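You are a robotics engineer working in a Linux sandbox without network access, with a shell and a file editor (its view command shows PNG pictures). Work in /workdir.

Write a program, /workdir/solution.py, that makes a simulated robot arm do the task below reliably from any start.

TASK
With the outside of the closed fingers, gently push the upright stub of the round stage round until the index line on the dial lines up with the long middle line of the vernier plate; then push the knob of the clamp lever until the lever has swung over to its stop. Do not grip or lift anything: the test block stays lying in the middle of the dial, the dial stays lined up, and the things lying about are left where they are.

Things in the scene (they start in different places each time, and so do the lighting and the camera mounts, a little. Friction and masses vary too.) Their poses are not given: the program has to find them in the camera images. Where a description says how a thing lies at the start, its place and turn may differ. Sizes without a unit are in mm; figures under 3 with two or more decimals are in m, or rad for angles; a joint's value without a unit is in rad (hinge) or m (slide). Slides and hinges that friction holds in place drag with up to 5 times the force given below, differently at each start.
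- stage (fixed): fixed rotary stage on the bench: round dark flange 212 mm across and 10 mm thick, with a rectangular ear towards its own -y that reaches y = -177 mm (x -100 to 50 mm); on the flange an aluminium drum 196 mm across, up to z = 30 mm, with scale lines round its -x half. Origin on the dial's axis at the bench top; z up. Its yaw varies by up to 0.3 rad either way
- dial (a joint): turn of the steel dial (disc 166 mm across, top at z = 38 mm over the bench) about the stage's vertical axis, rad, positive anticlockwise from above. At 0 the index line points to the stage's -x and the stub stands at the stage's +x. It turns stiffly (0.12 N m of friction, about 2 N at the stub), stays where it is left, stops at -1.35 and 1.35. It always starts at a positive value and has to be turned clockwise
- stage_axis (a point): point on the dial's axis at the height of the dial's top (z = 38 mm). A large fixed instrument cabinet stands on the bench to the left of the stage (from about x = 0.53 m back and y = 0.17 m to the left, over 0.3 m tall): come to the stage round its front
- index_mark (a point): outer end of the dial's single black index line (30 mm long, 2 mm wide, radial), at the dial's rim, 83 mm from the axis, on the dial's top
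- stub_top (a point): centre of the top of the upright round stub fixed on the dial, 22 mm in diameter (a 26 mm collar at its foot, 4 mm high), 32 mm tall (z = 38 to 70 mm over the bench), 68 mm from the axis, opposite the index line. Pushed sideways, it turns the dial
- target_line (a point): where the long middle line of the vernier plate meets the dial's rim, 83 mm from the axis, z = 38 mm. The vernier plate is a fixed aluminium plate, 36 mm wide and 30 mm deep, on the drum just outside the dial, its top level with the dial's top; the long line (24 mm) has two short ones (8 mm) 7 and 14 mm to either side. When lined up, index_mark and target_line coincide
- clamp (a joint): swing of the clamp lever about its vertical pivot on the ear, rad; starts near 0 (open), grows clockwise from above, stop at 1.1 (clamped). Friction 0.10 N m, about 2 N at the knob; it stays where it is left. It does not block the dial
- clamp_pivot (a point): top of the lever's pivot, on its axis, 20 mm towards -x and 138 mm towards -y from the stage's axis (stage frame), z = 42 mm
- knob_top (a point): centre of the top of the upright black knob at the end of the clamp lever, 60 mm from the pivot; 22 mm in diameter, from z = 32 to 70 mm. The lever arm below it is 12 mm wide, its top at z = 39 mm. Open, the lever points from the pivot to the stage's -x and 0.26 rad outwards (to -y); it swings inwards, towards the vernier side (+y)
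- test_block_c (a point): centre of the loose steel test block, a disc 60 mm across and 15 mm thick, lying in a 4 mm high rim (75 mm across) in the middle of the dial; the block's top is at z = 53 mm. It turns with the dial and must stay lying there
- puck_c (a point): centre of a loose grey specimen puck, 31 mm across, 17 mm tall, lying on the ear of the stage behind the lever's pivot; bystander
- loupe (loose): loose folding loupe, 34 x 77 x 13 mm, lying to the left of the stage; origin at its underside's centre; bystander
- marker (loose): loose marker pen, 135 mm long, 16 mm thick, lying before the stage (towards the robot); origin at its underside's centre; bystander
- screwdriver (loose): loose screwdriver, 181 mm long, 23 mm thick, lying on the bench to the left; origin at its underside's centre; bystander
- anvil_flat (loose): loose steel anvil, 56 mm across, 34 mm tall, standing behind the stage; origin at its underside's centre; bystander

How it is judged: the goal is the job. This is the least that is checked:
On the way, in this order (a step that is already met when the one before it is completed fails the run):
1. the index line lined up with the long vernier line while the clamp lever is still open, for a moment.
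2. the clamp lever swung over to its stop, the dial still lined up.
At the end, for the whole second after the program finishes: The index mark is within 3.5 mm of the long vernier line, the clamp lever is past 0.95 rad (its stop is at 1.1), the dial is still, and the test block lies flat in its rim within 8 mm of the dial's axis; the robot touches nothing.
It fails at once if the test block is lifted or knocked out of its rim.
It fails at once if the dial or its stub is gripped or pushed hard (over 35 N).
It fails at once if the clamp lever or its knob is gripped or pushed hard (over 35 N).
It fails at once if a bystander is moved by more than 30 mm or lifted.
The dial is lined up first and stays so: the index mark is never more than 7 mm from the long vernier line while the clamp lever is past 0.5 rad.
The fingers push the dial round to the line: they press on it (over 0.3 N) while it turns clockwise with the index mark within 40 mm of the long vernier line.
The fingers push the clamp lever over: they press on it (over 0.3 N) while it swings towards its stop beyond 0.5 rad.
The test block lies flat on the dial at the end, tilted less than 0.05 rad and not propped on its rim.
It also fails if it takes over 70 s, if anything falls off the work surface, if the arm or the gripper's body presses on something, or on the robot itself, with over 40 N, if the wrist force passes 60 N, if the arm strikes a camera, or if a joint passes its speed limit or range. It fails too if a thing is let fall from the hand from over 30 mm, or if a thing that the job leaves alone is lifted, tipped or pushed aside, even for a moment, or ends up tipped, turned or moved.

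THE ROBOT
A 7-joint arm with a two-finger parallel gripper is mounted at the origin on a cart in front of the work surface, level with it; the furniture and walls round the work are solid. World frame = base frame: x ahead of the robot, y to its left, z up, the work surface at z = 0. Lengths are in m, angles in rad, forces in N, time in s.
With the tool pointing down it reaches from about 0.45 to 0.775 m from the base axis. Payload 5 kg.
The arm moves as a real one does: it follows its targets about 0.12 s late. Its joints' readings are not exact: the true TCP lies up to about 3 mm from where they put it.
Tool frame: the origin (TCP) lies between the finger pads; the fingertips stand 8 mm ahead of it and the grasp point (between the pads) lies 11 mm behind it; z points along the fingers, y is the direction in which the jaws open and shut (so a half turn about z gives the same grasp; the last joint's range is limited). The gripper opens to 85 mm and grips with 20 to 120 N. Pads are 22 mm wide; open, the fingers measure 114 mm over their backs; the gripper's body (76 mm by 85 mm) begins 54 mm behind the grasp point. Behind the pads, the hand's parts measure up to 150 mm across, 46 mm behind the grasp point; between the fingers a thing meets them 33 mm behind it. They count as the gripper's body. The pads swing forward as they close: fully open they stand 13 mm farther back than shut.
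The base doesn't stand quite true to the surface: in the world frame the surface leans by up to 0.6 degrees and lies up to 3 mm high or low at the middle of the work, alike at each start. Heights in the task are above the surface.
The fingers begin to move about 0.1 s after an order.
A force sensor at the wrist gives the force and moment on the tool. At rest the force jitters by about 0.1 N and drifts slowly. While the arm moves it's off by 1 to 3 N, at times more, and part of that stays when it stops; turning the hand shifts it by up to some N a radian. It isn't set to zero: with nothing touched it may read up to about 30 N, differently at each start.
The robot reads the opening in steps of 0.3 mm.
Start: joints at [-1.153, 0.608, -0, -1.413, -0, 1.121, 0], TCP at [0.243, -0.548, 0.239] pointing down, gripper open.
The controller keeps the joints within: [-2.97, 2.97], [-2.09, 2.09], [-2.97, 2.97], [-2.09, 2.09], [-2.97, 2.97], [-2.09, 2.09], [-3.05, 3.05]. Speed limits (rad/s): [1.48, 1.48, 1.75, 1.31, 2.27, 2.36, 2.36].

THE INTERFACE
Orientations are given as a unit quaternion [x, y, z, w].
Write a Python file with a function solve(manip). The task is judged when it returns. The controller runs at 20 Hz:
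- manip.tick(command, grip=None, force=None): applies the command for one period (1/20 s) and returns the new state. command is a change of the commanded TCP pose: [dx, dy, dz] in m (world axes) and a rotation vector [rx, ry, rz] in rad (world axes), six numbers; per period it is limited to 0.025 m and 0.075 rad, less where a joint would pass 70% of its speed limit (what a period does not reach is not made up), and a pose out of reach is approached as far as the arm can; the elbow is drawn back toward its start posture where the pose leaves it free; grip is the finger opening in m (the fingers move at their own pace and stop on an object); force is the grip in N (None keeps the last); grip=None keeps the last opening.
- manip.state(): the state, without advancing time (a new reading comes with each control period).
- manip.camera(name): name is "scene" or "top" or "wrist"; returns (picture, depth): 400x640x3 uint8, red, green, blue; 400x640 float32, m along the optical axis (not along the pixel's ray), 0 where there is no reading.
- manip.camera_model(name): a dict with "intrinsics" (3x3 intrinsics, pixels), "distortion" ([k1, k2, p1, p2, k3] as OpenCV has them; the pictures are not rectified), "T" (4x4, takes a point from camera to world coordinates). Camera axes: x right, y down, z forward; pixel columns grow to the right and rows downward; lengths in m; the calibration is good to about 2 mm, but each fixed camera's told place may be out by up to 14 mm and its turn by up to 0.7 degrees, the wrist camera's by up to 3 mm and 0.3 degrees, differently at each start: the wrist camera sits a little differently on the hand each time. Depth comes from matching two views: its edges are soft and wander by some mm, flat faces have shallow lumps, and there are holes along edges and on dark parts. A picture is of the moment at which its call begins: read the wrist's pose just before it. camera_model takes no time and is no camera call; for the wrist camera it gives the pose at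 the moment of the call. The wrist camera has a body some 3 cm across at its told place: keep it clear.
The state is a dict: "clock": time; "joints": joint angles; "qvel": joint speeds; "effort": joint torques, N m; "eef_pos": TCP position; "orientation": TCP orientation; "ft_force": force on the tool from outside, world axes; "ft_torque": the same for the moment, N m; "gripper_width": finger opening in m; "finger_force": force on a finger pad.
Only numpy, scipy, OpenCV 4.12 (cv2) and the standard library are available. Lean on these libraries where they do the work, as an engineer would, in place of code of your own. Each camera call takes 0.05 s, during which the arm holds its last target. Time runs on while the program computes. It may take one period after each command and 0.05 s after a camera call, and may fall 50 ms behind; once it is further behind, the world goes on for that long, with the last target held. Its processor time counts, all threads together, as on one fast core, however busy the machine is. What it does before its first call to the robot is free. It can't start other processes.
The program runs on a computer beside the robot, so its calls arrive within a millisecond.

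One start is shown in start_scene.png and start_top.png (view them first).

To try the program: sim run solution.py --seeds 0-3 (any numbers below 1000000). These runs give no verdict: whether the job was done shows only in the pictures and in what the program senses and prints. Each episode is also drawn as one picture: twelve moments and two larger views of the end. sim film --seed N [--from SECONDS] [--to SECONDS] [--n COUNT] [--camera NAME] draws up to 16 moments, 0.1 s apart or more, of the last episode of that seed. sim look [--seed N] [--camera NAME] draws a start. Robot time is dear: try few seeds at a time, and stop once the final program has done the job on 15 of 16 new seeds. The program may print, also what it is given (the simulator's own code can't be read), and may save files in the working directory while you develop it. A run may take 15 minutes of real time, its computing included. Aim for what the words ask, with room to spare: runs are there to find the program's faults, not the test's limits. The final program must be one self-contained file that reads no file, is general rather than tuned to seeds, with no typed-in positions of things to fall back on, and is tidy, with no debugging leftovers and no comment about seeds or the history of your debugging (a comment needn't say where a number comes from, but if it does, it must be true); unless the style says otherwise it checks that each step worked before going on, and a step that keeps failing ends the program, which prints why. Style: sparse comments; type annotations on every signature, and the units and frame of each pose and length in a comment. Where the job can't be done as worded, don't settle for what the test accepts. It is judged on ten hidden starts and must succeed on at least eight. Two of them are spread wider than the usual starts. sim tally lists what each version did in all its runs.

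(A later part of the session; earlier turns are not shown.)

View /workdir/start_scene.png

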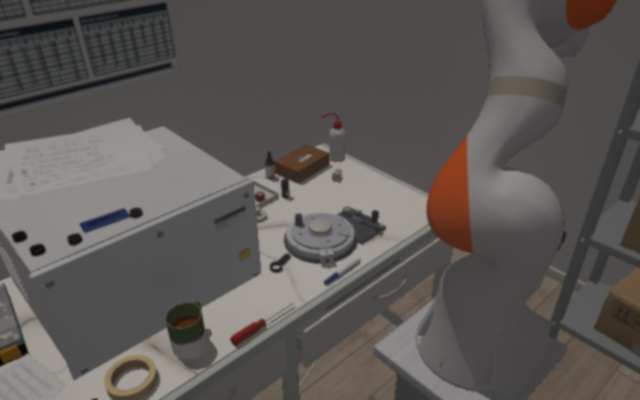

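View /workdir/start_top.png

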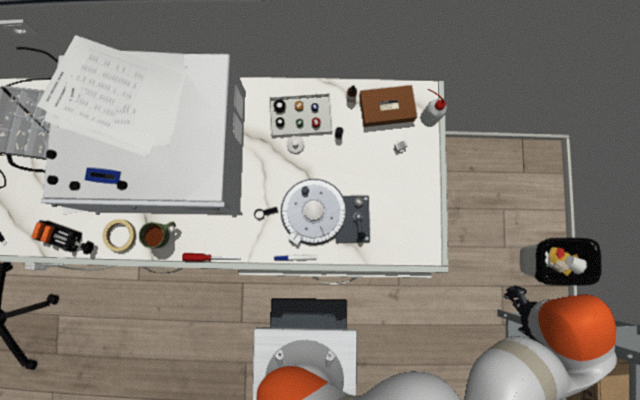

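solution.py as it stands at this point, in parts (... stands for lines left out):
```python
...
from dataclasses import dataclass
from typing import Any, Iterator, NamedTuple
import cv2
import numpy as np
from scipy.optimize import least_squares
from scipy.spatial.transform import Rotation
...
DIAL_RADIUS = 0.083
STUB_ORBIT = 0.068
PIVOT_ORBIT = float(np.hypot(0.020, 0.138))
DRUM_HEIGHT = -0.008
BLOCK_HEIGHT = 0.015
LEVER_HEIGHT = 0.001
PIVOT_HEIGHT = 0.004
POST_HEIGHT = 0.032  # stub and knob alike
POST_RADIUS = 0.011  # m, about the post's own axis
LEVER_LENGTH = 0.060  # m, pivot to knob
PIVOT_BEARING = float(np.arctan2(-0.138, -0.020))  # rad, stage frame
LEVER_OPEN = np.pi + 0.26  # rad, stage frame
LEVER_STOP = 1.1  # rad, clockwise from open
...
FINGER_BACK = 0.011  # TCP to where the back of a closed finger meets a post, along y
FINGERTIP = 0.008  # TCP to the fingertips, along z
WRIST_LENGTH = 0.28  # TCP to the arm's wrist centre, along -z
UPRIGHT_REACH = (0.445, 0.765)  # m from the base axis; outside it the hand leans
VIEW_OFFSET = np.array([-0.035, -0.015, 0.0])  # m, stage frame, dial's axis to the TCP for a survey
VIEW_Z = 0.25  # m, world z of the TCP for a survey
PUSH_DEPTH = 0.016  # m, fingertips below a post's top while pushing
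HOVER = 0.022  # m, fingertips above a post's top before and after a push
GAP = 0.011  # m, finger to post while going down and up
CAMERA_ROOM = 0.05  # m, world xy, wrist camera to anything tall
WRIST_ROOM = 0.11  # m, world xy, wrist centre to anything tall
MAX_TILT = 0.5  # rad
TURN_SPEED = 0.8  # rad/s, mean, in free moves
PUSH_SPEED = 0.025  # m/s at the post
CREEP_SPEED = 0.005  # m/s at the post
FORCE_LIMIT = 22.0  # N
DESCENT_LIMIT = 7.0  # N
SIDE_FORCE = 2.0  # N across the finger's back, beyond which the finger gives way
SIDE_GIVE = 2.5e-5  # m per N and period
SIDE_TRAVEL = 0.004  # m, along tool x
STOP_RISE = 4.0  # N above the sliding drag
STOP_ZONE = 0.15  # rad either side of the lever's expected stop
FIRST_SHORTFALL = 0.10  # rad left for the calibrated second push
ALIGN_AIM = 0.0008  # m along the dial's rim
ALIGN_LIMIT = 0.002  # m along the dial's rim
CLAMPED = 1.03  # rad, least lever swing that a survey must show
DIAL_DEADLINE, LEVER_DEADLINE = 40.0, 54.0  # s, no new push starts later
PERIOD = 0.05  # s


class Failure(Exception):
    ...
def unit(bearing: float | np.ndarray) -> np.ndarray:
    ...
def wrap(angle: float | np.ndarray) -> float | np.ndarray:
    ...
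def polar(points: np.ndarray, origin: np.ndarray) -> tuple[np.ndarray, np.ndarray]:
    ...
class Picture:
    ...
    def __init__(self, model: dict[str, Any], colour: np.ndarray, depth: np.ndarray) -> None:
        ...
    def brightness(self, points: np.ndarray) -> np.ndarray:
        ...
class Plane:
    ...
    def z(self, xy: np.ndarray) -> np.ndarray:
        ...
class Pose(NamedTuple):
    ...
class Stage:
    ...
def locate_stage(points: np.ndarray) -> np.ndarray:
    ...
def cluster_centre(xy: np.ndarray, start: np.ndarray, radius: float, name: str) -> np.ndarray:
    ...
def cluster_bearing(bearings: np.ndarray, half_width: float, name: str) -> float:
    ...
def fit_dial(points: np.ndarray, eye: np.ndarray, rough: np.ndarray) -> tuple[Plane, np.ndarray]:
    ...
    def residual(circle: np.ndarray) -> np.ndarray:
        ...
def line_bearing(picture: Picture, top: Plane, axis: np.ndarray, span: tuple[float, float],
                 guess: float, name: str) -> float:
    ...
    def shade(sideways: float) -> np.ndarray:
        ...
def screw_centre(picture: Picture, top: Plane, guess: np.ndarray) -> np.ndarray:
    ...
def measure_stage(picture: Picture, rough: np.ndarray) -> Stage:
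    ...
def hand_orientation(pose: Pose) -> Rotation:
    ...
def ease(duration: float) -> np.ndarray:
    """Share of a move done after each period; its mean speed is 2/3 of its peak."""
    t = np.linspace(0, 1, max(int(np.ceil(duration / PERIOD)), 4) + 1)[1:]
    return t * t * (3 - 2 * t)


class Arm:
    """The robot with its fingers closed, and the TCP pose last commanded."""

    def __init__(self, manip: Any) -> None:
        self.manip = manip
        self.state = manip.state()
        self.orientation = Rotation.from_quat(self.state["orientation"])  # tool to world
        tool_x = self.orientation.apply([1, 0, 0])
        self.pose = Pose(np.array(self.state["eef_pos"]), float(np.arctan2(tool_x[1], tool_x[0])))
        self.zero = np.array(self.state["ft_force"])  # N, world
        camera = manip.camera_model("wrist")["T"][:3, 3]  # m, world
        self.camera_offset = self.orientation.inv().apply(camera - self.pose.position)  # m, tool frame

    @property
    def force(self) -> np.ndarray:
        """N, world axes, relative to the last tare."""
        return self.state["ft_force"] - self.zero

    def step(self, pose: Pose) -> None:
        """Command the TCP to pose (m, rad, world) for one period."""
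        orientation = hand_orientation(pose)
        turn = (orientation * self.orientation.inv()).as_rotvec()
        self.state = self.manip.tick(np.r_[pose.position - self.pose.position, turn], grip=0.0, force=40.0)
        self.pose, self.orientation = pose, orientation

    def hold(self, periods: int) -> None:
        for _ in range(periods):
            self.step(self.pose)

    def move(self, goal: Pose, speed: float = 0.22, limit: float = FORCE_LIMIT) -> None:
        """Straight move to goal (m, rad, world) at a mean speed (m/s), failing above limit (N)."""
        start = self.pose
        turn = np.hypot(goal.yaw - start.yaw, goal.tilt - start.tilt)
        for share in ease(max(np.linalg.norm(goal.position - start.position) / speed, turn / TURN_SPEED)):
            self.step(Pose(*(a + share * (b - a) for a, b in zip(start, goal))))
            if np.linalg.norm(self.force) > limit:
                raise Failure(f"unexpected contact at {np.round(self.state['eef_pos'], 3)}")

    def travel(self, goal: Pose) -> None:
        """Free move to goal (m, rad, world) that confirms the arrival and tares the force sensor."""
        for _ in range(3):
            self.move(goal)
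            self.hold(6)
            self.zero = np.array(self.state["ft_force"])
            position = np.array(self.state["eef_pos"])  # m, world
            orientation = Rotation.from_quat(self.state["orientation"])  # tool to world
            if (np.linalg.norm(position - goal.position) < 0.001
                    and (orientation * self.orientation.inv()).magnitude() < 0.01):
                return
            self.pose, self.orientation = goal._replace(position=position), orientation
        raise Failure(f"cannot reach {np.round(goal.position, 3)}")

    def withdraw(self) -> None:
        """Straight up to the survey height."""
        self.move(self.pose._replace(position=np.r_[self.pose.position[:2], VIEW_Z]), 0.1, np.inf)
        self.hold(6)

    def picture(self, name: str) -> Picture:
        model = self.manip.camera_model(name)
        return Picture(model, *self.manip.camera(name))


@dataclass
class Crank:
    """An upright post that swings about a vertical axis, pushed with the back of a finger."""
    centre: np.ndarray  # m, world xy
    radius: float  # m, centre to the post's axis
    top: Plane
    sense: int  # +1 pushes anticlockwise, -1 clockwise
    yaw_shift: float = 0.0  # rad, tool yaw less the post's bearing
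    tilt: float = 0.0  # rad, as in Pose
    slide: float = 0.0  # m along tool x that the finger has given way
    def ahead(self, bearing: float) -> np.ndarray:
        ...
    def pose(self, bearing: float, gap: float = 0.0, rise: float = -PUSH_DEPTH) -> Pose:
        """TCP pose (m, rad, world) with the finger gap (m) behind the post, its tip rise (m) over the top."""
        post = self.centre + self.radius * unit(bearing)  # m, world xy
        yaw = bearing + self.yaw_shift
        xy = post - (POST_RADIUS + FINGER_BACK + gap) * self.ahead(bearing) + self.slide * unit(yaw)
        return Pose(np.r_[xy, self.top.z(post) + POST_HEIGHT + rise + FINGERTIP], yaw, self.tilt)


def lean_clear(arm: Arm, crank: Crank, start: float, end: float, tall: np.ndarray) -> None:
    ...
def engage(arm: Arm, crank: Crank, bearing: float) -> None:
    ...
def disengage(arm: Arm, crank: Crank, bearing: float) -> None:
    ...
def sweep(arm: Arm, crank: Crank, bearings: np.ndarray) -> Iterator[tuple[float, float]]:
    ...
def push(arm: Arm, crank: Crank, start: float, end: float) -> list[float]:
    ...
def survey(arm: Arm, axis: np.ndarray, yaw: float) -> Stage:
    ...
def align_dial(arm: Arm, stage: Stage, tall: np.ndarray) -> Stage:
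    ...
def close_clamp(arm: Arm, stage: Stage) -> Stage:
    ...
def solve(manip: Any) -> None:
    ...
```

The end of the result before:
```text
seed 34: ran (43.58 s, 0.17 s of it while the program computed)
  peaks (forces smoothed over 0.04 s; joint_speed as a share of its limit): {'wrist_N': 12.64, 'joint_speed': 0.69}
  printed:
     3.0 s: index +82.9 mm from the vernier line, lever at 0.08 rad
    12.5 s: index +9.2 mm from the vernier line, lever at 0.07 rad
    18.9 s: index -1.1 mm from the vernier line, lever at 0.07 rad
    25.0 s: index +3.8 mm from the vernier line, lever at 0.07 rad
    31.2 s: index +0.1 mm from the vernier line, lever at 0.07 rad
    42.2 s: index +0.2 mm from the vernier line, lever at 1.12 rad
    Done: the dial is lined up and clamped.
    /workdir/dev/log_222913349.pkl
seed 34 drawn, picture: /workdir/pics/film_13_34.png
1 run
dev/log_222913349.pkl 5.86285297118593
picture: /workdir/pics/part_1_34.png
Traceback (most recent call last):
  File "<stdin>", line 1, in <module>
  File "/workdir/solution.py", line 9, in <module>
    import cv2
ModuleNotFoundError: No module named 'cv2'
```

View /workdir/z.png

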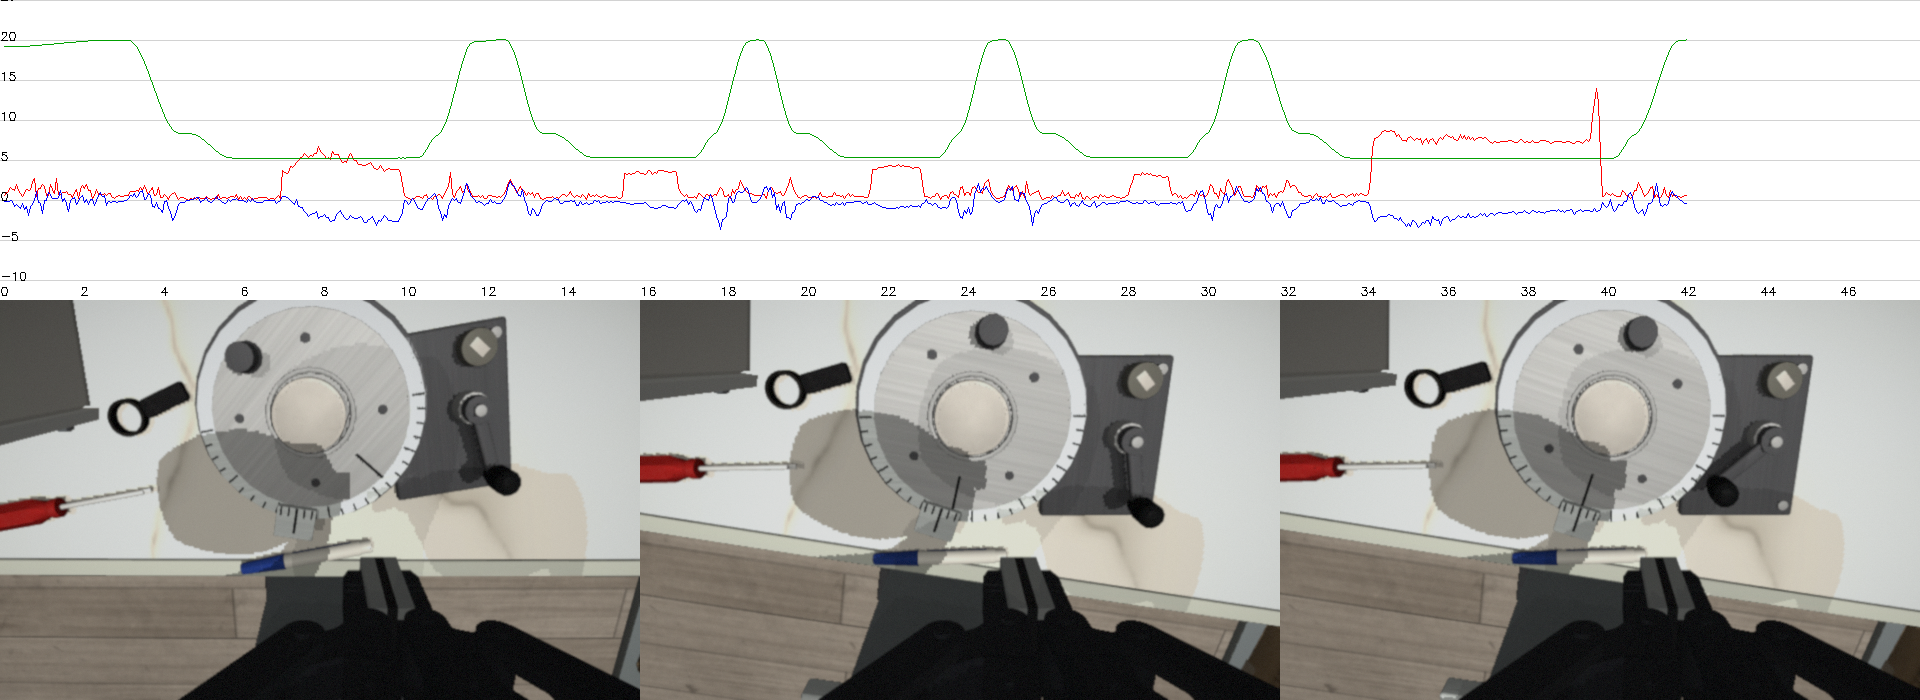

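```bash
cd /workdir; python3 - <<'E'
from solution import *
import glob,pickle
L=pickle.load(open(sorted(glob.glob('dev/log_*.pkl'))[-1],'rb'));P=Picture(*L['p'][0]).points;c=locate_stage(P);s=measure_stage(Picture(*L['p'][1]),c)
print('max joints',np.abs([t['joints'] for t in L['t']]).max(0).round(2),'max tilt',max(np.arccos(-Rotation.from_quat(t['orientation']).as_matrix()[2,2]) for t in L['t']))
tall=P[(P[:,2]>.15)&(polar(P,c)[0]<.3),:2]+s.axis-c;print(len(tall),tall.min(0),np.percentile(tall[:,1],[1,5]))
class A: camera_offset=np.array([.0776,-.0222,-.136])
for dx in (0,.06):
  for dy in (0,.02,.04,.06):
    o=[]
    for b in (.5,.87,1.2,1.6):
        k=Crank(s.axis+[dx,dy],.068,s.top,-1)
        try: lean_clear(A,k,b,-.5,tall);o.append(round(float(k.tilt),1))
        except Failure:o.append(None)
    print((s.axis+[dx,dy]).round(3),o)
E
```

View /workdir/pics/part_1_34.png

```text
max joints [1.15 0.81 0.68 2.04 0.33 1.12 0.88] max tilt 0.5002531404978491
3854 [0.4926306  0.20900419] [0.21188128 0.21435995]
[0.505 0.02 ] [0.0, 0.1, 0.2, 0.2]
[0.505 0.04 ] [0.0, 0.3, 0.3, 0.3]
[0.505 0.06 ] [0.2, None, None, None]
[0.505 0.08 ] [None, None, None, None]
[0.565 0.02 ] [0.0, 0.1, 0.1, 0.1]
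[0.565 0.04 ] [0.1, 0.3, 0.3, 0.3]
[0.565 0.06 ] [0.3, None, None, None]
[0.565 0.08 ] [None, None, None, None]
```

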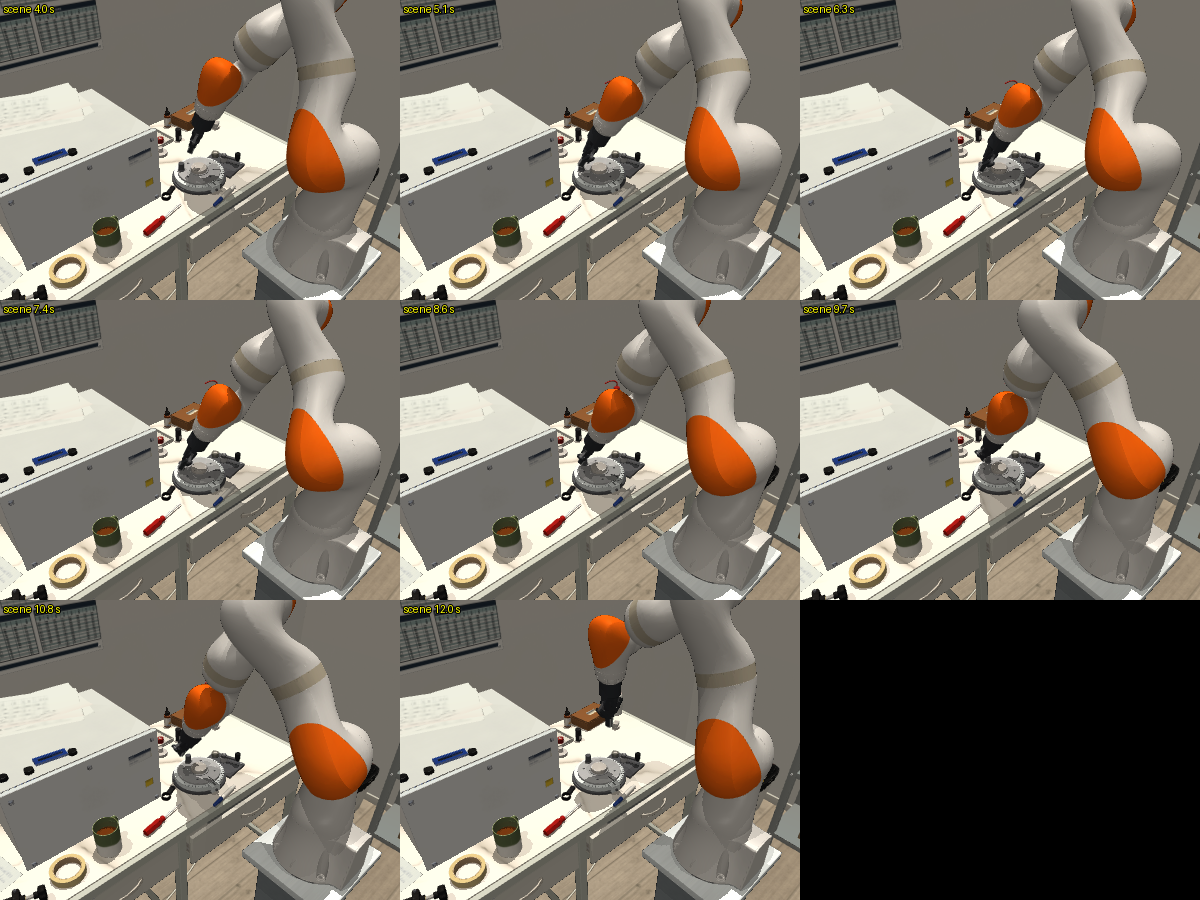

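```bash
cd /workdir; python3 - <<'E'
s=open('solution.py').read()
def rep(a,b):
    global s
    assert s.count(a)==1,a
    s=s.replace(a,b)
rep("    tilt: float = 0.0  # rad, as in Pose\n","    tilt: float = 0.0  # rad, as in Pose; fades as the post leaves the cabinet's side (world +y)\n")
rep("        return Pose(np.r_[xy, self.top.z(post) + POST_HEIGHT + rise + FINGERTIP], yaw, self.tilt)","        tilt = self.tilt * float(np.clip(1.5 * np.sin(bearing), 0, 1))\n        return Pose(np.r_[xy, self.top.z(post) + POST_HEIGHT + rise + FINGERTIP], yaw, tilt)")
rep("ALIGN_AIM = 0.0008","ALIGN_AIM = 0.001")
open('solution.py','w').write(s)
E
python3 - <<'E'
from solution import *
import glob,pickle
L=pickle.load(open(sorted(glob.glob('dev/log_*.pkl'))[-1],'rb'));P=Picture(*L['p'][0]).points;c=locate_stage(P);s=measure_stage(Picture(*L['p'][1]),c)
tall=P[(P[:,2]>.15)&(polar(P,c)[0]<.3),:2]+s.axis-c
class A: camera_offset=np.array([.0776,-.0222,-.136])
for dx in (0,.06):
  for dy in (0,.02,.04,.06):
    o=[]
    for b in (.5,.87,1.2,1.6):
        k=Crank(s.axis+[dx,dy],.068,s.top,-1)
        try: lean_clear(A,k,b,-.5,tall);o.append(round(float(k.tilt),1))
        except Failure:o.append(None)
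    print((s.axis+[dx,dy]).round(3),o)
E
(cat solution.py; echo "CAMERA_ROOM=0.085"; cat dev/tail.py) > dev/tilt.py; sim run dev/tilt.py --seeds 34; sim run solution.py --seeds 1000-1003
```

```text
[0.505 0.02 ] [0.0, 0.1, 0.2, 0.2]
[0.505 0.04 ] [0.0, 0.3, 0.3, 0.3]
[0.505 0.06 ] [0.3, 0.5, 0.5, 0.5]
[0.505 0.08 ] [None, None, None, None]
[0.565 0.02 ] [0.0, 0.1, 0.1, 0.1]
[0.565 0.04 ] [0.1, 0.3, 0.3, 0.3]
[0.565 0.06 ] [0.4, 0.4, 0.4, 0.4]
[0.565 0.08 ] [None, None, None, None]
seed 34: ran (30.66 s, 0.11 s of it while the program computed)
  peaks (forces smoothed over 0.04 s; joint_speed as a share of its limit): {'wrist_N': 13.08, 'joint_speed': 0.49}
  printed:
     3.0 s: index +82.9 mm from the vernier line, lever at 0.08 rad
    11.9 s: index +8.4 mm from the vernier line, lever at 0.08 rad
    18.3 s: index -0.2 mm from the vernier line, lever at 0.07 rad
    29.2 s: index -0.2 mm from the vernier line, lever at 1.12 rad
    Done: the dial is lined up and clamped.
    /workdir/dev/log_222991761.pkl
seed 34 drawn, picture: /workdir/pics/film_14_34.png
1 run
seed 1000: ran (31.65 s, 0.05 s of it while the program computed)
  peaks (forces smoothed over 0.04 s; joint_speed as a share of its limit): {'wrist_N': 11.61, 'joint_speed': 0.43}
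  printed:
     3.0 s: index +114.3 mm from the vernier line, lever at 0.04 rad
    12.9 s: index +7.1 mm from the vernier line, lever at 0.03 rad
    19.9 s: index -0.1 mm from the vernier line, lever at 0.04 rad
    30.3 s: index -0.1 mm from the vernier line, lever at 1.11 rad
    Done: the dial is lined up and clamped.
seed 1001: ran (31.76 s, 0.11 s of it while the program computed)
  peaks (forces smoothed over 0.04 s; joint_speed as a share of its limit): {'wrist_N': 10.45, 'joint_speed': 0.46}
  printed:
     2.3 s: index +119.2 mm from the vernier line, lever at 0.00 rad
    12.2 s: index +4.4 mm from the vernier line, lever at 0.01 rad
    19.0 s: index +0.1 mm from the vernier line, lever at 0.00 rad
    30.4 s: index +0.1 mm from the vernier line, lever at 1.12 rad
    Done: the dial is lined up and clamped.
seed 1002: ran (31.51 s, 0.06 s of it while the program computed)
  peaks (forces smoothed over 0.04 s; joint_speed as a share of its limit): {'wrist_N': 12.15, 'joint_speed': 0.43}
  printed:
     2.5 s: index +108.4 mm from the vernier line, lever at 0.08 rad
    12.1 s: index +7.1 mm from the vernier line, lever at 0.08 rad
    18.9 s: index -0.4 mm from the vernier line, lever at 0.09 rad
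    30.2 s: index -0.4 mm from the vernier line, lever at 1.13 rad
    Done: the dial is lined up and clamped.
seed 1003: ran (29.41 s, 0.11 s of it while the program computed)
  peaks (forces smoothed over 0.04 s; joint_speed as a share of its limit): {'wrist_N': 10.08, 'joint_speed': 0.46}
  printed:
     2.2 s: index +87.1 mm from the vernier line, lever at 0.09 rad
    11.2 s: index +8.9 mm from the vernier line, lever at 0.09 rad
    17.6 s: index -0.2 mm from the vernier line, lever at 0.09 rad
    28.1 s: index -0.2 mm from the vernier line, lever at 1.12 rad
    Done: the dial is lined up and clamped.
seed 1000 drawn, picture: /workdir/pics/film_18_1000.png
seed 1001 drawn, picture: /workdir/pics/film_18_1001.png
seed 1002 drawn, picture: /workdir/pics/film_18_1002.png
seed 1003 drawn, picture: /workdir/pics/film_18_1003.png
4 run
```

```bash
cd /workdir; sim run solution.py --seeds 1004-1009 | grep -v drawn; sim run solution.py --seeds 1010-1015 | grep -v drawn; sim tally solution.py; python3 -c "
import cv2,numpy as np,glob
a=[]
for s in range(1000,1016):
    m=cv2.imread(glob.glob(f'pics/film_*_{s}.png')[0])[675:1025,:600][:300,120:600].copy();cv2.putText(m,str(s),(2,20),0,.7,(0,0,255),2);a.append(m)
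cv2.imwrite('z.png',np.vstack([np.hstack(a[i:i+4]) for i in range(0,16,4)]))"
```

View /workdir/z.png

View /workdir/pics/film_18_1001.png

```text
seed 1004: ran (31.66 s, 0.11 s of it while the program computed)
  peaks (forces smoothed over 0.04 s; joint_speed as a share of its limit): {'wrist_N': 12.04, 'joint_speed': 0.45}
  printed:
     2.5 s: index +118.2 mm from the vernier line, lever at 0.09 rad
    12.8 s: index +8.0 mm from the vernier line, lever at 0.10 rad
    19.2 s: index -0.4 mm from the vernier line, lever at 0.09 rad
    30.3 s: index -0.3 mm from the vernier line, lever at 1.13 rad
    Done: the dial is lined up and clamped.
seed 1005: ran (30.26 s, 0.11 s of it while the program computed)
  peaks (forces smoothed over 0.04 s; joint_speed as a share of its limit): {'wrist_N': 14.92, 'joint_speed': 0.48}
  printed:
     2.6 s: index +106.2 mm from the vernier line, lever at 0.05 rad
    12.1 s: index +9.9 mm from the vernier line, lever at 0.06 rad
    18.5 s: index +0.1 mm from the vernier line, lever at 0.06 rad
    28.9 s: index +0.1 mm from the vernier line, lever at 1.12 rad
    Done: the dial is lined up and clamped.
seed 1006: ran (30.31 s, 0.11 s of it while the program computed)
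  peaks (forces smoothed over 0.04 s; joint_speed as a share of its limit): {'wrist_N': 13.53, 'joint_speed': 0.49}
  printed:
     2.5 s: index +120.1 mm from the vernier line, lever at 0.07 rad
    12.4 s: index +9.8 mm from the vernier line, lever at 0.07 rad
    18.9 s: index -0.1 mm from the vernier line, lever at 0.07 rad
    29.0 s: index -0.1 mm from the vernier line, lever at 1.12 rad
    Done: the dial is lined up and clamped.
seed 1007: ran (29.51 s, 0.16 s of it while the program computed)
  peaks (forces smoothed over 0.04 s; joint_speed as a share of its limit): {'wrist_N': 10.78, 'joint_speed': 0.44}
  printed:
     2.3 s: index +100.6 mm from the vernier line, lever at 0.12 rad
    11.6 s: index +10.1 mm from the vernier line, lever at 0.14 rad
    18.4 s: index -0.2 mm from the vernier line, lever at 0.14 rad
    28.2 s: index -0.2 mm from the vernier line, lever at 1.12 rad
    Done: the dial is lined up and clamped.
seed 1008: ran (32.5 s)
  peaks (forces smoothed over 0.04 s; joint_speed as a share of its limit): {'wrist_N': 13.4, 'joint_speed': 0.5}
  printed:
     3.0 s: index +126.0 mm from the vernier line, lever at 0.15 rad
    13.8 s: index +10.6 mm from the vernier line, lever at 0.14 rad
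    20.9 s: index -0.3 mm from the vernier line, lever at 0.15 rad
    31.1 s: index -0.2 mm from the vernier line, lever at 1.12 rad
    Done: the dial is lined up and clamped.
seed 1009: ran (29.0 s, 0.05 s of it while the program computed)
  peaks (forces smoothed over 0.04 s; joint_speed as a share of its limit): {'wrist_N': 12.91, 'joint_speed': 0.49}
  printed:
     2.4 s: index +70.0 mm from the vernier line, lever at 0.05 rad
    10.6 s: index +7.2 mm from the vernier line, lever at 0.04 rad
    16.9 s: index -0.4 mm from the vernier line, lever at 0.05 rad
    27.6 s: index -0.4 mm from the vernier line, lever at 1.12 rad
    Done: the dial is lined up and clamped.
6 run
seed 1010: ran (29.52 s, 0.07 s of it while the program computed)
  peaks (forces smoothed over 0.04 s; joint_speed as a share of its limit): {'wrist_N': 9.71, 'joint_speed': 0.45}
  printed:
     2.5 s: index +90.3 mm from the vernier line, lever at 0.09 rad
    11.5 s: index +6.8 mm from the vernier line, lever at 0.07 rad
    17.8 s: index +0.1 mm from the vernier line, lever at 0.07 rad
    28.2 s: index +0.0 mm from the vernier line, lever at 1.12 rad
    Done: the dial is lined up and clamped.
seed 1011: ran (29.4 s, 0.05 s of it while the program computed)
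  peaks (forces smoothed over 0.04 s; joint_speed as a share of its limit): {'wrist_N': 9.78, 'joint_speed': 0.48}
  printed:
     2.8 s: index +68.0 mm from the vernier line, lever at 0.02 rad
    10.9 s: index +7.8 mm from the vernier line, lever at 0.02 rad
    17.2 s: index -0.1 mm from the vernier line, lever at 0.01 rad
    28.1 s: index +0.0 mm from the vernier line, lever at 1.13 rad
    Done: the dial is lined up and clamped.
seed 1012: ran (31.11 s, 0.11 s of it while the program computed)
  peaks (forces smoothed over 0.04 s; joint_speed as a share of its limit): {'wrist_N': 10.58, 'joint_speed': 0.48}
  printed:
     2.7 s: index +117.7 mm from the vernier line, lever at 0.08 rad
    12.7 s: index +10.0 mm from the vernier line, lever at 0.08 rad
    19.5 s: index -0.6 mm from the vernier line, lever at 0.07 rad
    29.8 s: index -0.6 mm from the vernier line, lever at 1.12 rad
    Done: the dial is lined up and clamped.
seed 1013: ran (29.01 s, 0.06 s of it while the program computed)
  peaks (forces smoothed over 0.04 s; joint_speed as a share of its limit): {'wrist_N': 11.37, 'joint_speed': 0.45}
  printed:
     2.6 s: index +78.3 mm from the vernier line, lever at 0.10 rad
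    11.1 s: index +10.1 mm from the vernier line, lever at 0.08 rad
    17.5 s: index -0.2 mm from the vernier line, lever at 0.09 rad
    27.7 s: index -0.2 mm from the vernier line, lever at 1.11 rad
    Done: the dial is lined up and clamped.
seed 1014: ran (30.75 s, 0.05 s of it while the program computed)
  peaks (forces smoothed over 0.04 s; joint_speed as a share of its limit): {'wrist_N': 13.01, 'joint_speed': 0.43}
  printed:
     3.0 s: index +88.6 mm from the vernier line, lever at 0.04 rad
    12.1 s: index +8.5 mm from the vernier line, lever at 0.01 rad
    18.4 s: index -0.2 mm from the vernier line, lever at 0.02 rad
    29.4 s: index -0.2 mm from the vernier line, lever at 1.12 rad
    Done: the dial is lined up and clamped.
seed 1015: ran (31.11 s, 0.11 s of it while the program computed)
  peaks (forces smoothed over 0.04 s; joint_speed as a share of its limit): {'wrist_N': 11.98, 'joint_speed': 0.48}
  printed:
     2.4 s: index +121.2 mm from the vernier line, lever at 0.07 rad
    12.3 s: index +4.5 mm from the vernier line, lever at 0.04 rad
    18.5 s: index +0.0 mm from the vernier line, lever at 0.04 rad
    29.7 s: index -0.0 mm from the vernier line, lever at 1.12 rad
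    Done: the dial is lined up and clamped.
6 run
version 1, dev/p0.py: 1 runs, on seeds 0; peak wrist force 0 N, highest fall 0 mm, largest shift of a thing to be left alone 0 mm
version 2, dev/p1.py: 3 runs, on seeds 4-6; peak wrist force 2 N, highest fall 0 mm, largest shift of a thing to be left alone 0 mm
version 3, dev/logged.py: 2 runs, on seeds 5-6; peak wrist force 14 N, highest fall 0 mm, largest shift of a thing to be left alone 0 mm
version 4, dev/logged.py: 4 runs, on seeds 19-20,22,34; peak wrist force 15 N, highest fall 0 mm, largest shift of a thing to be left alone 0 mm
version 5, dev/logged.py: 1 runs, on seeds 19; peak wrist force 10 N, highest fall 0 mm, largest shift of a thing to be left alone 0 mm
version 6, dev/over.py: 1 runs, on seeds 34; peak wrist force 13 N, highest fall 0 mm, largest shift of a thing to be left alone 0 mm
version 7, dev/tilt.py: 1 runs, on seeds 34; peak wrist force 13 N, highest fall 0 mm, largest shift of a thing to be left alone 0 mm
version 8, dev/tilt.py: 1 runs, on seeds 34; peak wrist force 13 N, highest fall 0 mm, largest shift of a thing to be left alone 0 mm
version 9, solution.py as it stands: 16 runs, on seeds 1000-1015; peak wrist force 15 N, highest fall 0 mm, largest shift of a thing to be left alone 0 mm
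```

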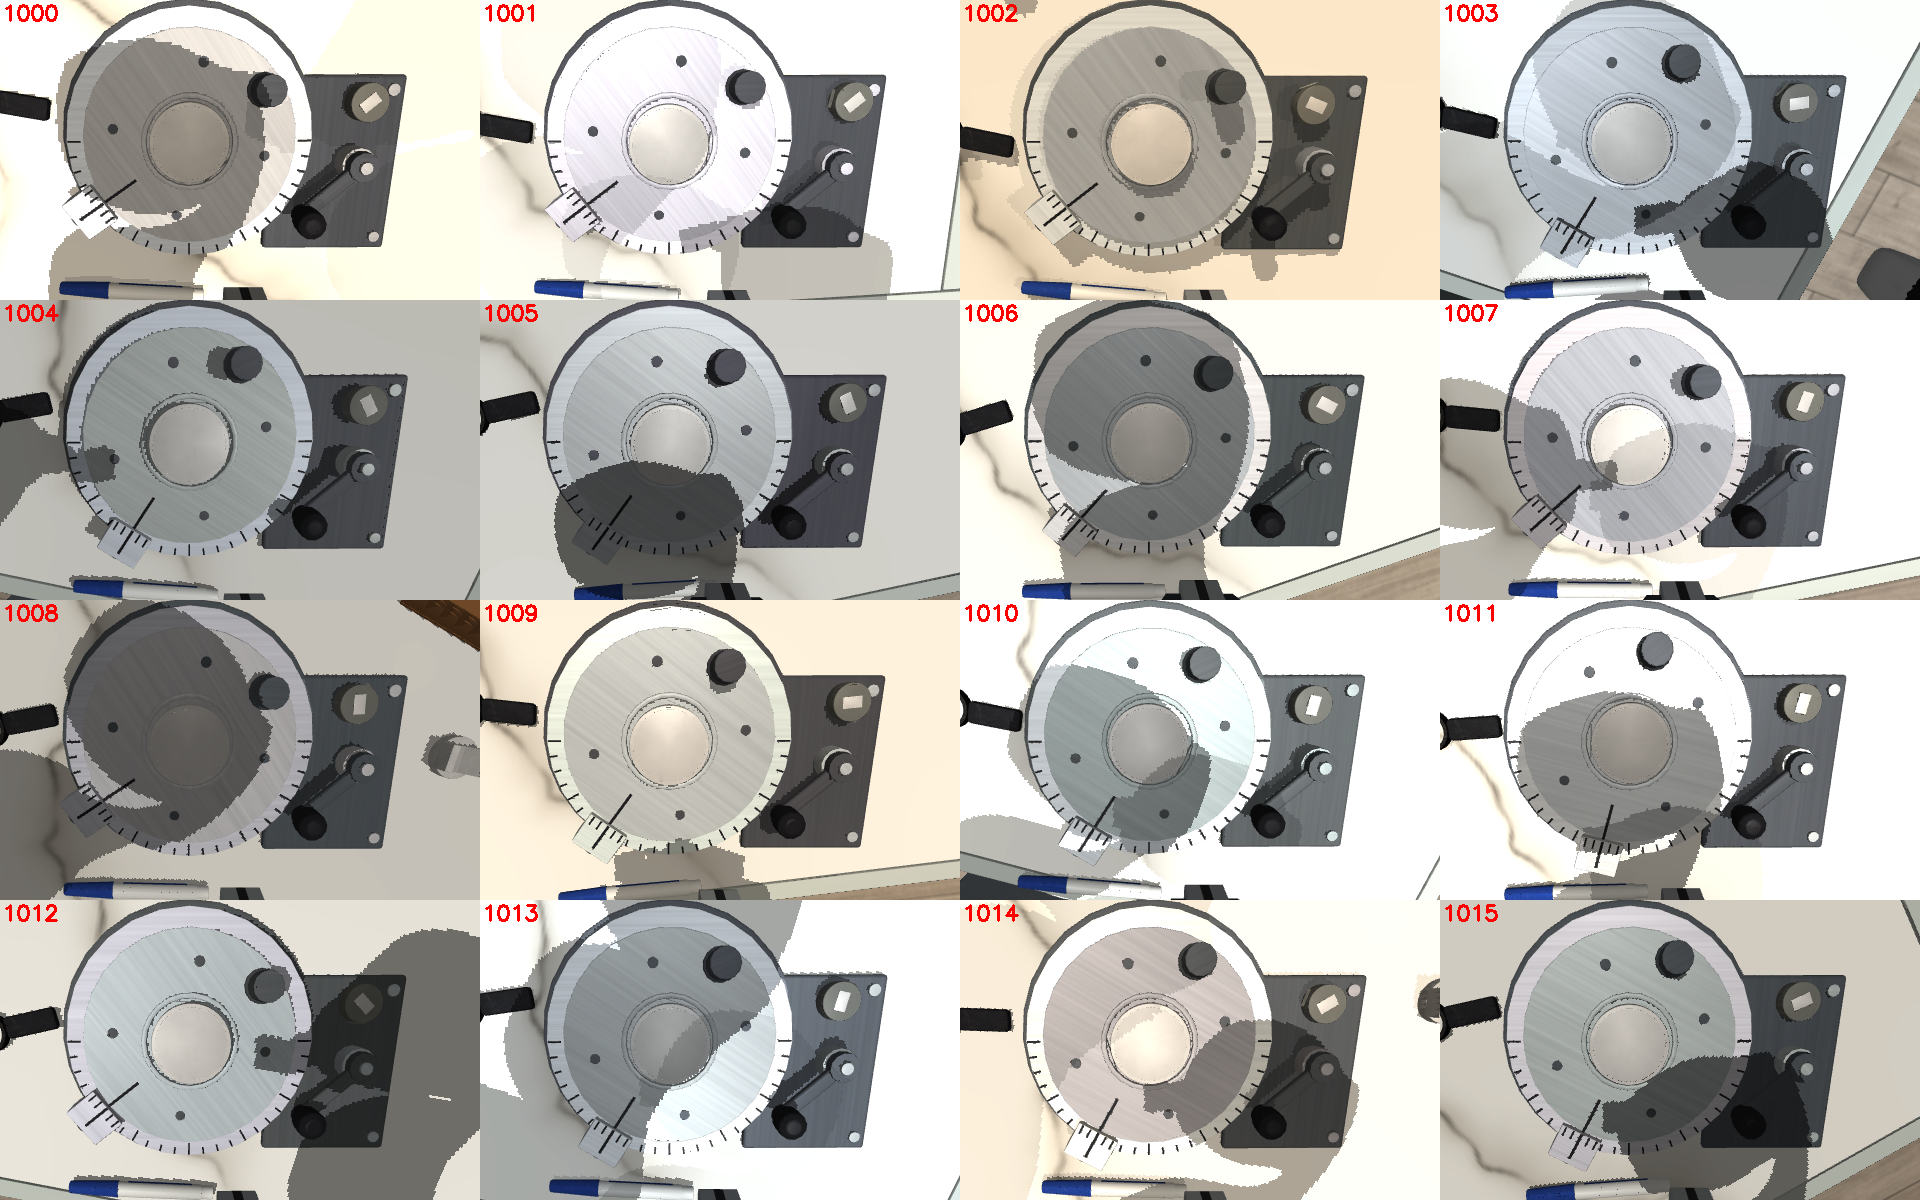

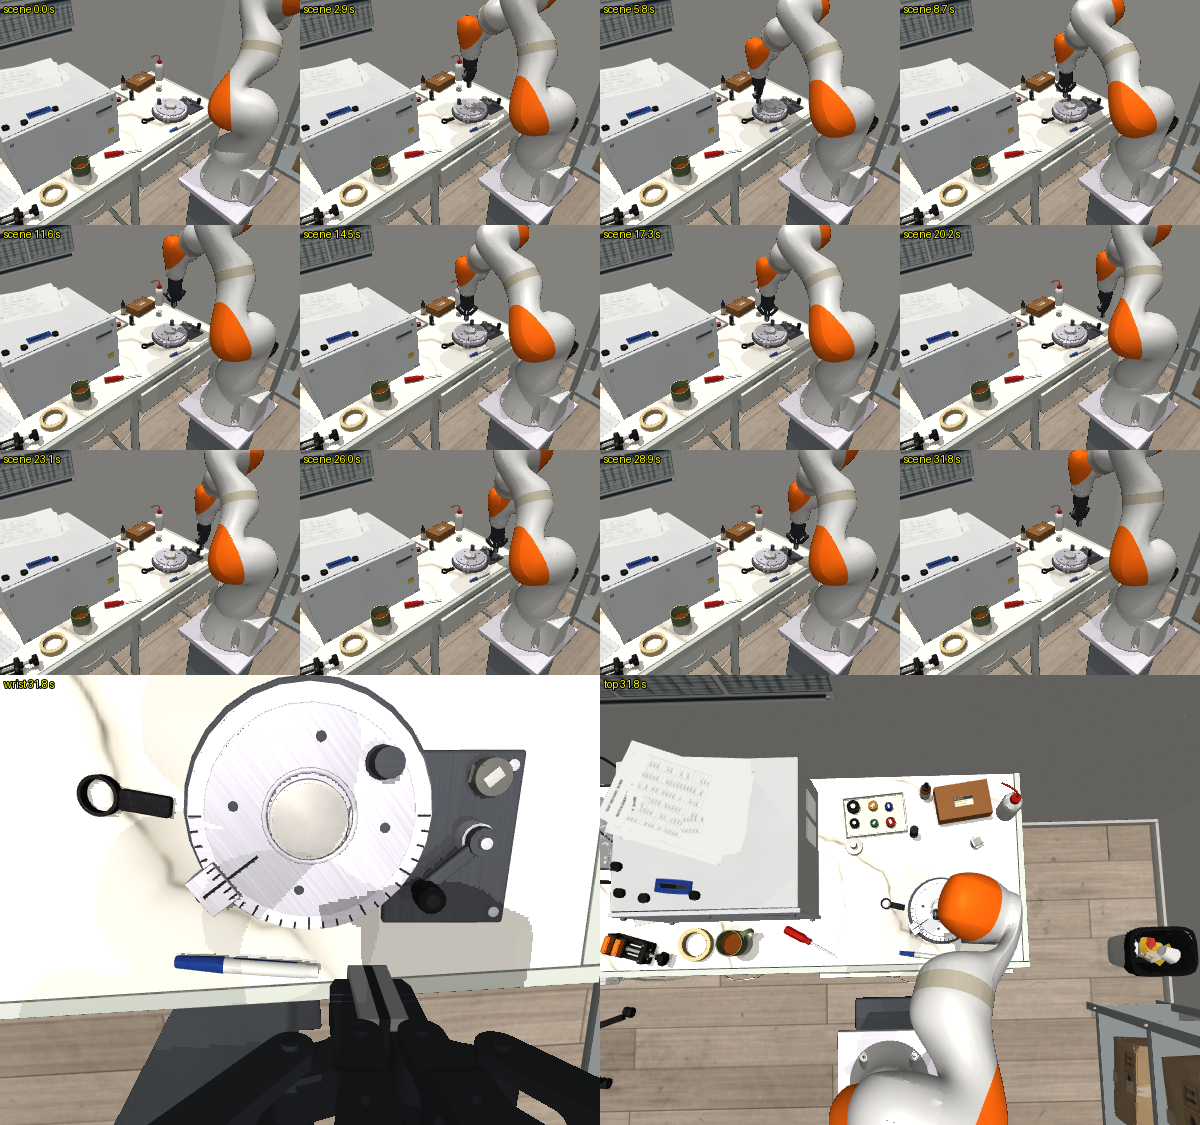

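```bash
cd /workdir; python3 - <<'E'
import ast,re
s=open('solution.py').read();t=ast.parse(s)
print('unannotated',[f.name for f in ast.walk(t) if isinstance(f,ast.FunctionDef) and (f.returns is None or any(a.annotation is None and a.arg!='self' for a in f.args.args))])
print('unused',[n for n in set(re.findall(r'\b[A-Z][A-Z_]{2,}\b',s)) if len(re.findall(r'\b'+n+r'\b',s))<2])
print(max(map(len,s.splitlines())),len(s.splitlines()),re.findall(r'seed|open\(|pickle',s))
E
sed -n 1,58p solution.py; tail -62 solution.py
```

```text
unannotated []
unused ['INTER_LINEAR', 'BORDER_REPLICATE']
110 490 []
"""Line up the dial of the rotary stage with its vernier, then swing the clamp lever to its stop.

Units are m, rad, N and s. Positions are in the world frame unless a comment says otherwise.
Bearings and yaws are about world z, anticlockwise from world x.
"""
from dataclasses import dataclass
from typing import Any, Iterator, NamedTuple

import cv2
import numpy as np
from scipy.optimize import least_squares
from scipy.spatial.transform import Rotation

# Stage, m; radii are from the dial's axis, heights are above the dial's top.
DIAL_RADIUS = 0.083
STUB_ORBIT = 0.068
PIVOT_ORBIT = float(np.hypot(0.020, 0.138))
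DRUM_HEIGHT = -0.008
BLOCK_HEIGHT = 0.015
LEVER_HEIGHT = 0.001
PIVOT_HEIGHT = 0.004
POST_HEIGHT = 0.032  # stub and knob alike
POST_RADIUS = 0.011  # m, about the post's own axis
LEVER_LENGTH = 0.060  # m, pivot to knob
PIVOT_BEARING = float(np.arctan2(-0.138, -0.020))  # rad, stage frame
LEVER_OPEN = np.pi + 0.26  # rad, stage frame
LEVER_STOP = 1.1  # rad, clockwise from open

# Hand, m, tool frame.
FINGER_BACK = 0.011  # TCP to where the back of a closed finger meets a post, along y
FINGERTIP = 0.008  # TCP to the fingertips, along z
WRIST_LENGTH = 0.28  # TCP to the arm's wrist centre, along -z

UPRIGHT_REACH = (0.445, 0.765)  # m from the base axis; outside it the hand leans
VIEW_OFFSET = np.array([-0.035, -0.015, 0.0])  # m, stage frame, dial's axis to the TCP for a survey
VIEW_Z = 0.25  # m, world z of the TCP for a survey
PUSH_DEPTH = 0.016  # m, fingertips below a post's top while pushing
HOVER = 0.022  # m, fingertips above a post's top before and after a push
GAP = 0.011  # m, finger to post while going down and up
CAMERA_ROOM = 0.05  # m, world xy, wrist camera to anything tall
WRIST_ROOM = 0.11  # m, world xy, wrist centre to anything tall
MAX_TILT = 0.5  # rad

TURN_SPEED = 0.8  # rad/s, mean, in free moves
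PUSH_SPEED = 0.025  # m/s at the post
CREEP_SPEED = 0.005  # m/s at the post
FORCE_LIMIT = 22.0  # N
DESCENT_LIMIT = 7.0  # N
SIDE_FORCE = 2.0  # N across the finger's back, beyond which the finger gives way
SIDE_GIVE = 2.5e-5  # m per N and period
SIDE_TRAVEL = 0.004  # m, along tool x
STOP_RISE = 4.0  # N above the sliding drag
STOP_ZONE = 0.15  # rad either side of the lever's expected stop
FIRST_SHORTFALL = 0.10  # rad left for the calibrated second push
ALIGN_AIM = 0.001  # m along the dial's rim
ALIGN_LIMIT = 0.002  # m along the dial's rim
CLAMPED = 1.03  # rad, least lever swing that a survey must show
DIAL_DEADLINE, LEVER_DEADLINE = 40.0, 54.0  # s, no new push starts later
    raise reason


def align_dial(arm: Arm, stage: Stage, tall: np.ndarray) -> Stage:
    """Push and re-measure until the lines meet; tall holds obstacle points (m, world xy)."""
    latest = stage
    lag: dict[int, float] = {}  # rad, commanded less reached bearing, for each sense of push
    while abs(latest.error) * DIAL_RADIUS > ALIGN_AIM and arm.state["clock"] < DIAL_DEADLINE:
        sense = -1 if latest.error > 0 else 1
        crank = Crank(stage.axis, STUB_ORBIT, stage.top, sense)
        start = stage.target + latest.error + lag.get(sense, 0.0)
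        end = stage.target + lag.get(sense, 0.0)
        if not lag and abs(latest.error) > 2 * FIRST_SHORTFALL:
            end -= sense * FIRST_SHORTFALL
        lean_clear(arm, crank, start, end, tall)
        engage(arm, crank, start)
        push(arm, crank, start, end)
        disengage(arm, crank, end)
        latest = survey(arm, stage.axis, stage.yaw)
        lag[sense] = end - (stage.target + latest.error)
        if abs(lag[sense]) > 0.2:
            raise Failure("the dial did not follow the finger")
    if abs(latest.error) * DIAL_RADIUS > ALIGN_LIMIT:
        raise Failure("the dial could not be lined up in time")
    return latest


def close_clamp(arm: Arm, stage: Stage) -> Stage:
    """Swing the lever until its stop is felt, and confirm that by sight."""
    drag = 0.0  # N
    while arm.state["clock"] < LEVER_DEADLINE:
        crank = Crank(stage.pivot, LEVER_LENGTH, stage.top, -1, yaw_shift=-np.pi)
        start, stop = stage.yaw + LEVER_OPEN - stage.swing, stage.yaw + LEVER_OPEN - LEVER_STOP
        bearing = min(start, stop + STOP_ZONE)
        engage(arm, crank, start)
        drag = max(drag, float(np.median(push(arm, crank, start, bearing)[-20:])))
        creep = np.arange(bearing, stop - STOP_ZONE, -CREEP_SPEED * PERIOD / LEVER_LENGTH)
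        for bearing, resistance in sweep(arm, crank, creep):
            if resistance > drag + STOP_RISE:
                break
        disengage(arm, crank, bearing)
        stage = survey(arm, stage.axis, stage.yaw)
        if stage.swing > CLAMPED:
            return stage
    raise Failure("the lever did not reach its stop")


def solve(manip: Any) -> None:
    arm = Arm(manip)
    try:
        overhead = arm.picture("top").points
        rough = locate_stage(overhead)
        stage = survey(arm, rough, 0.0)
        # The wrist camera's view of the axis corrects the top camera's offset.
        tall = overhead[(overhead[:, 2] > 0.15) & (polar(overhead, rough)[0] < 0.3), :2] + stage.axis - rough
        stage = close_clamp(arm, align_dial(arm, stage, tall))
        if abs(stage.error) * DIAL_RADIUS > ALIGN_LIMIT:
            raise Failure("the dial moved while the lever was pushed")
        print("Done: the dial is lined up and clamped.")
    except Failure as failure:
        print(f"Stopped: {failure}")
        arm.withdraw()
```

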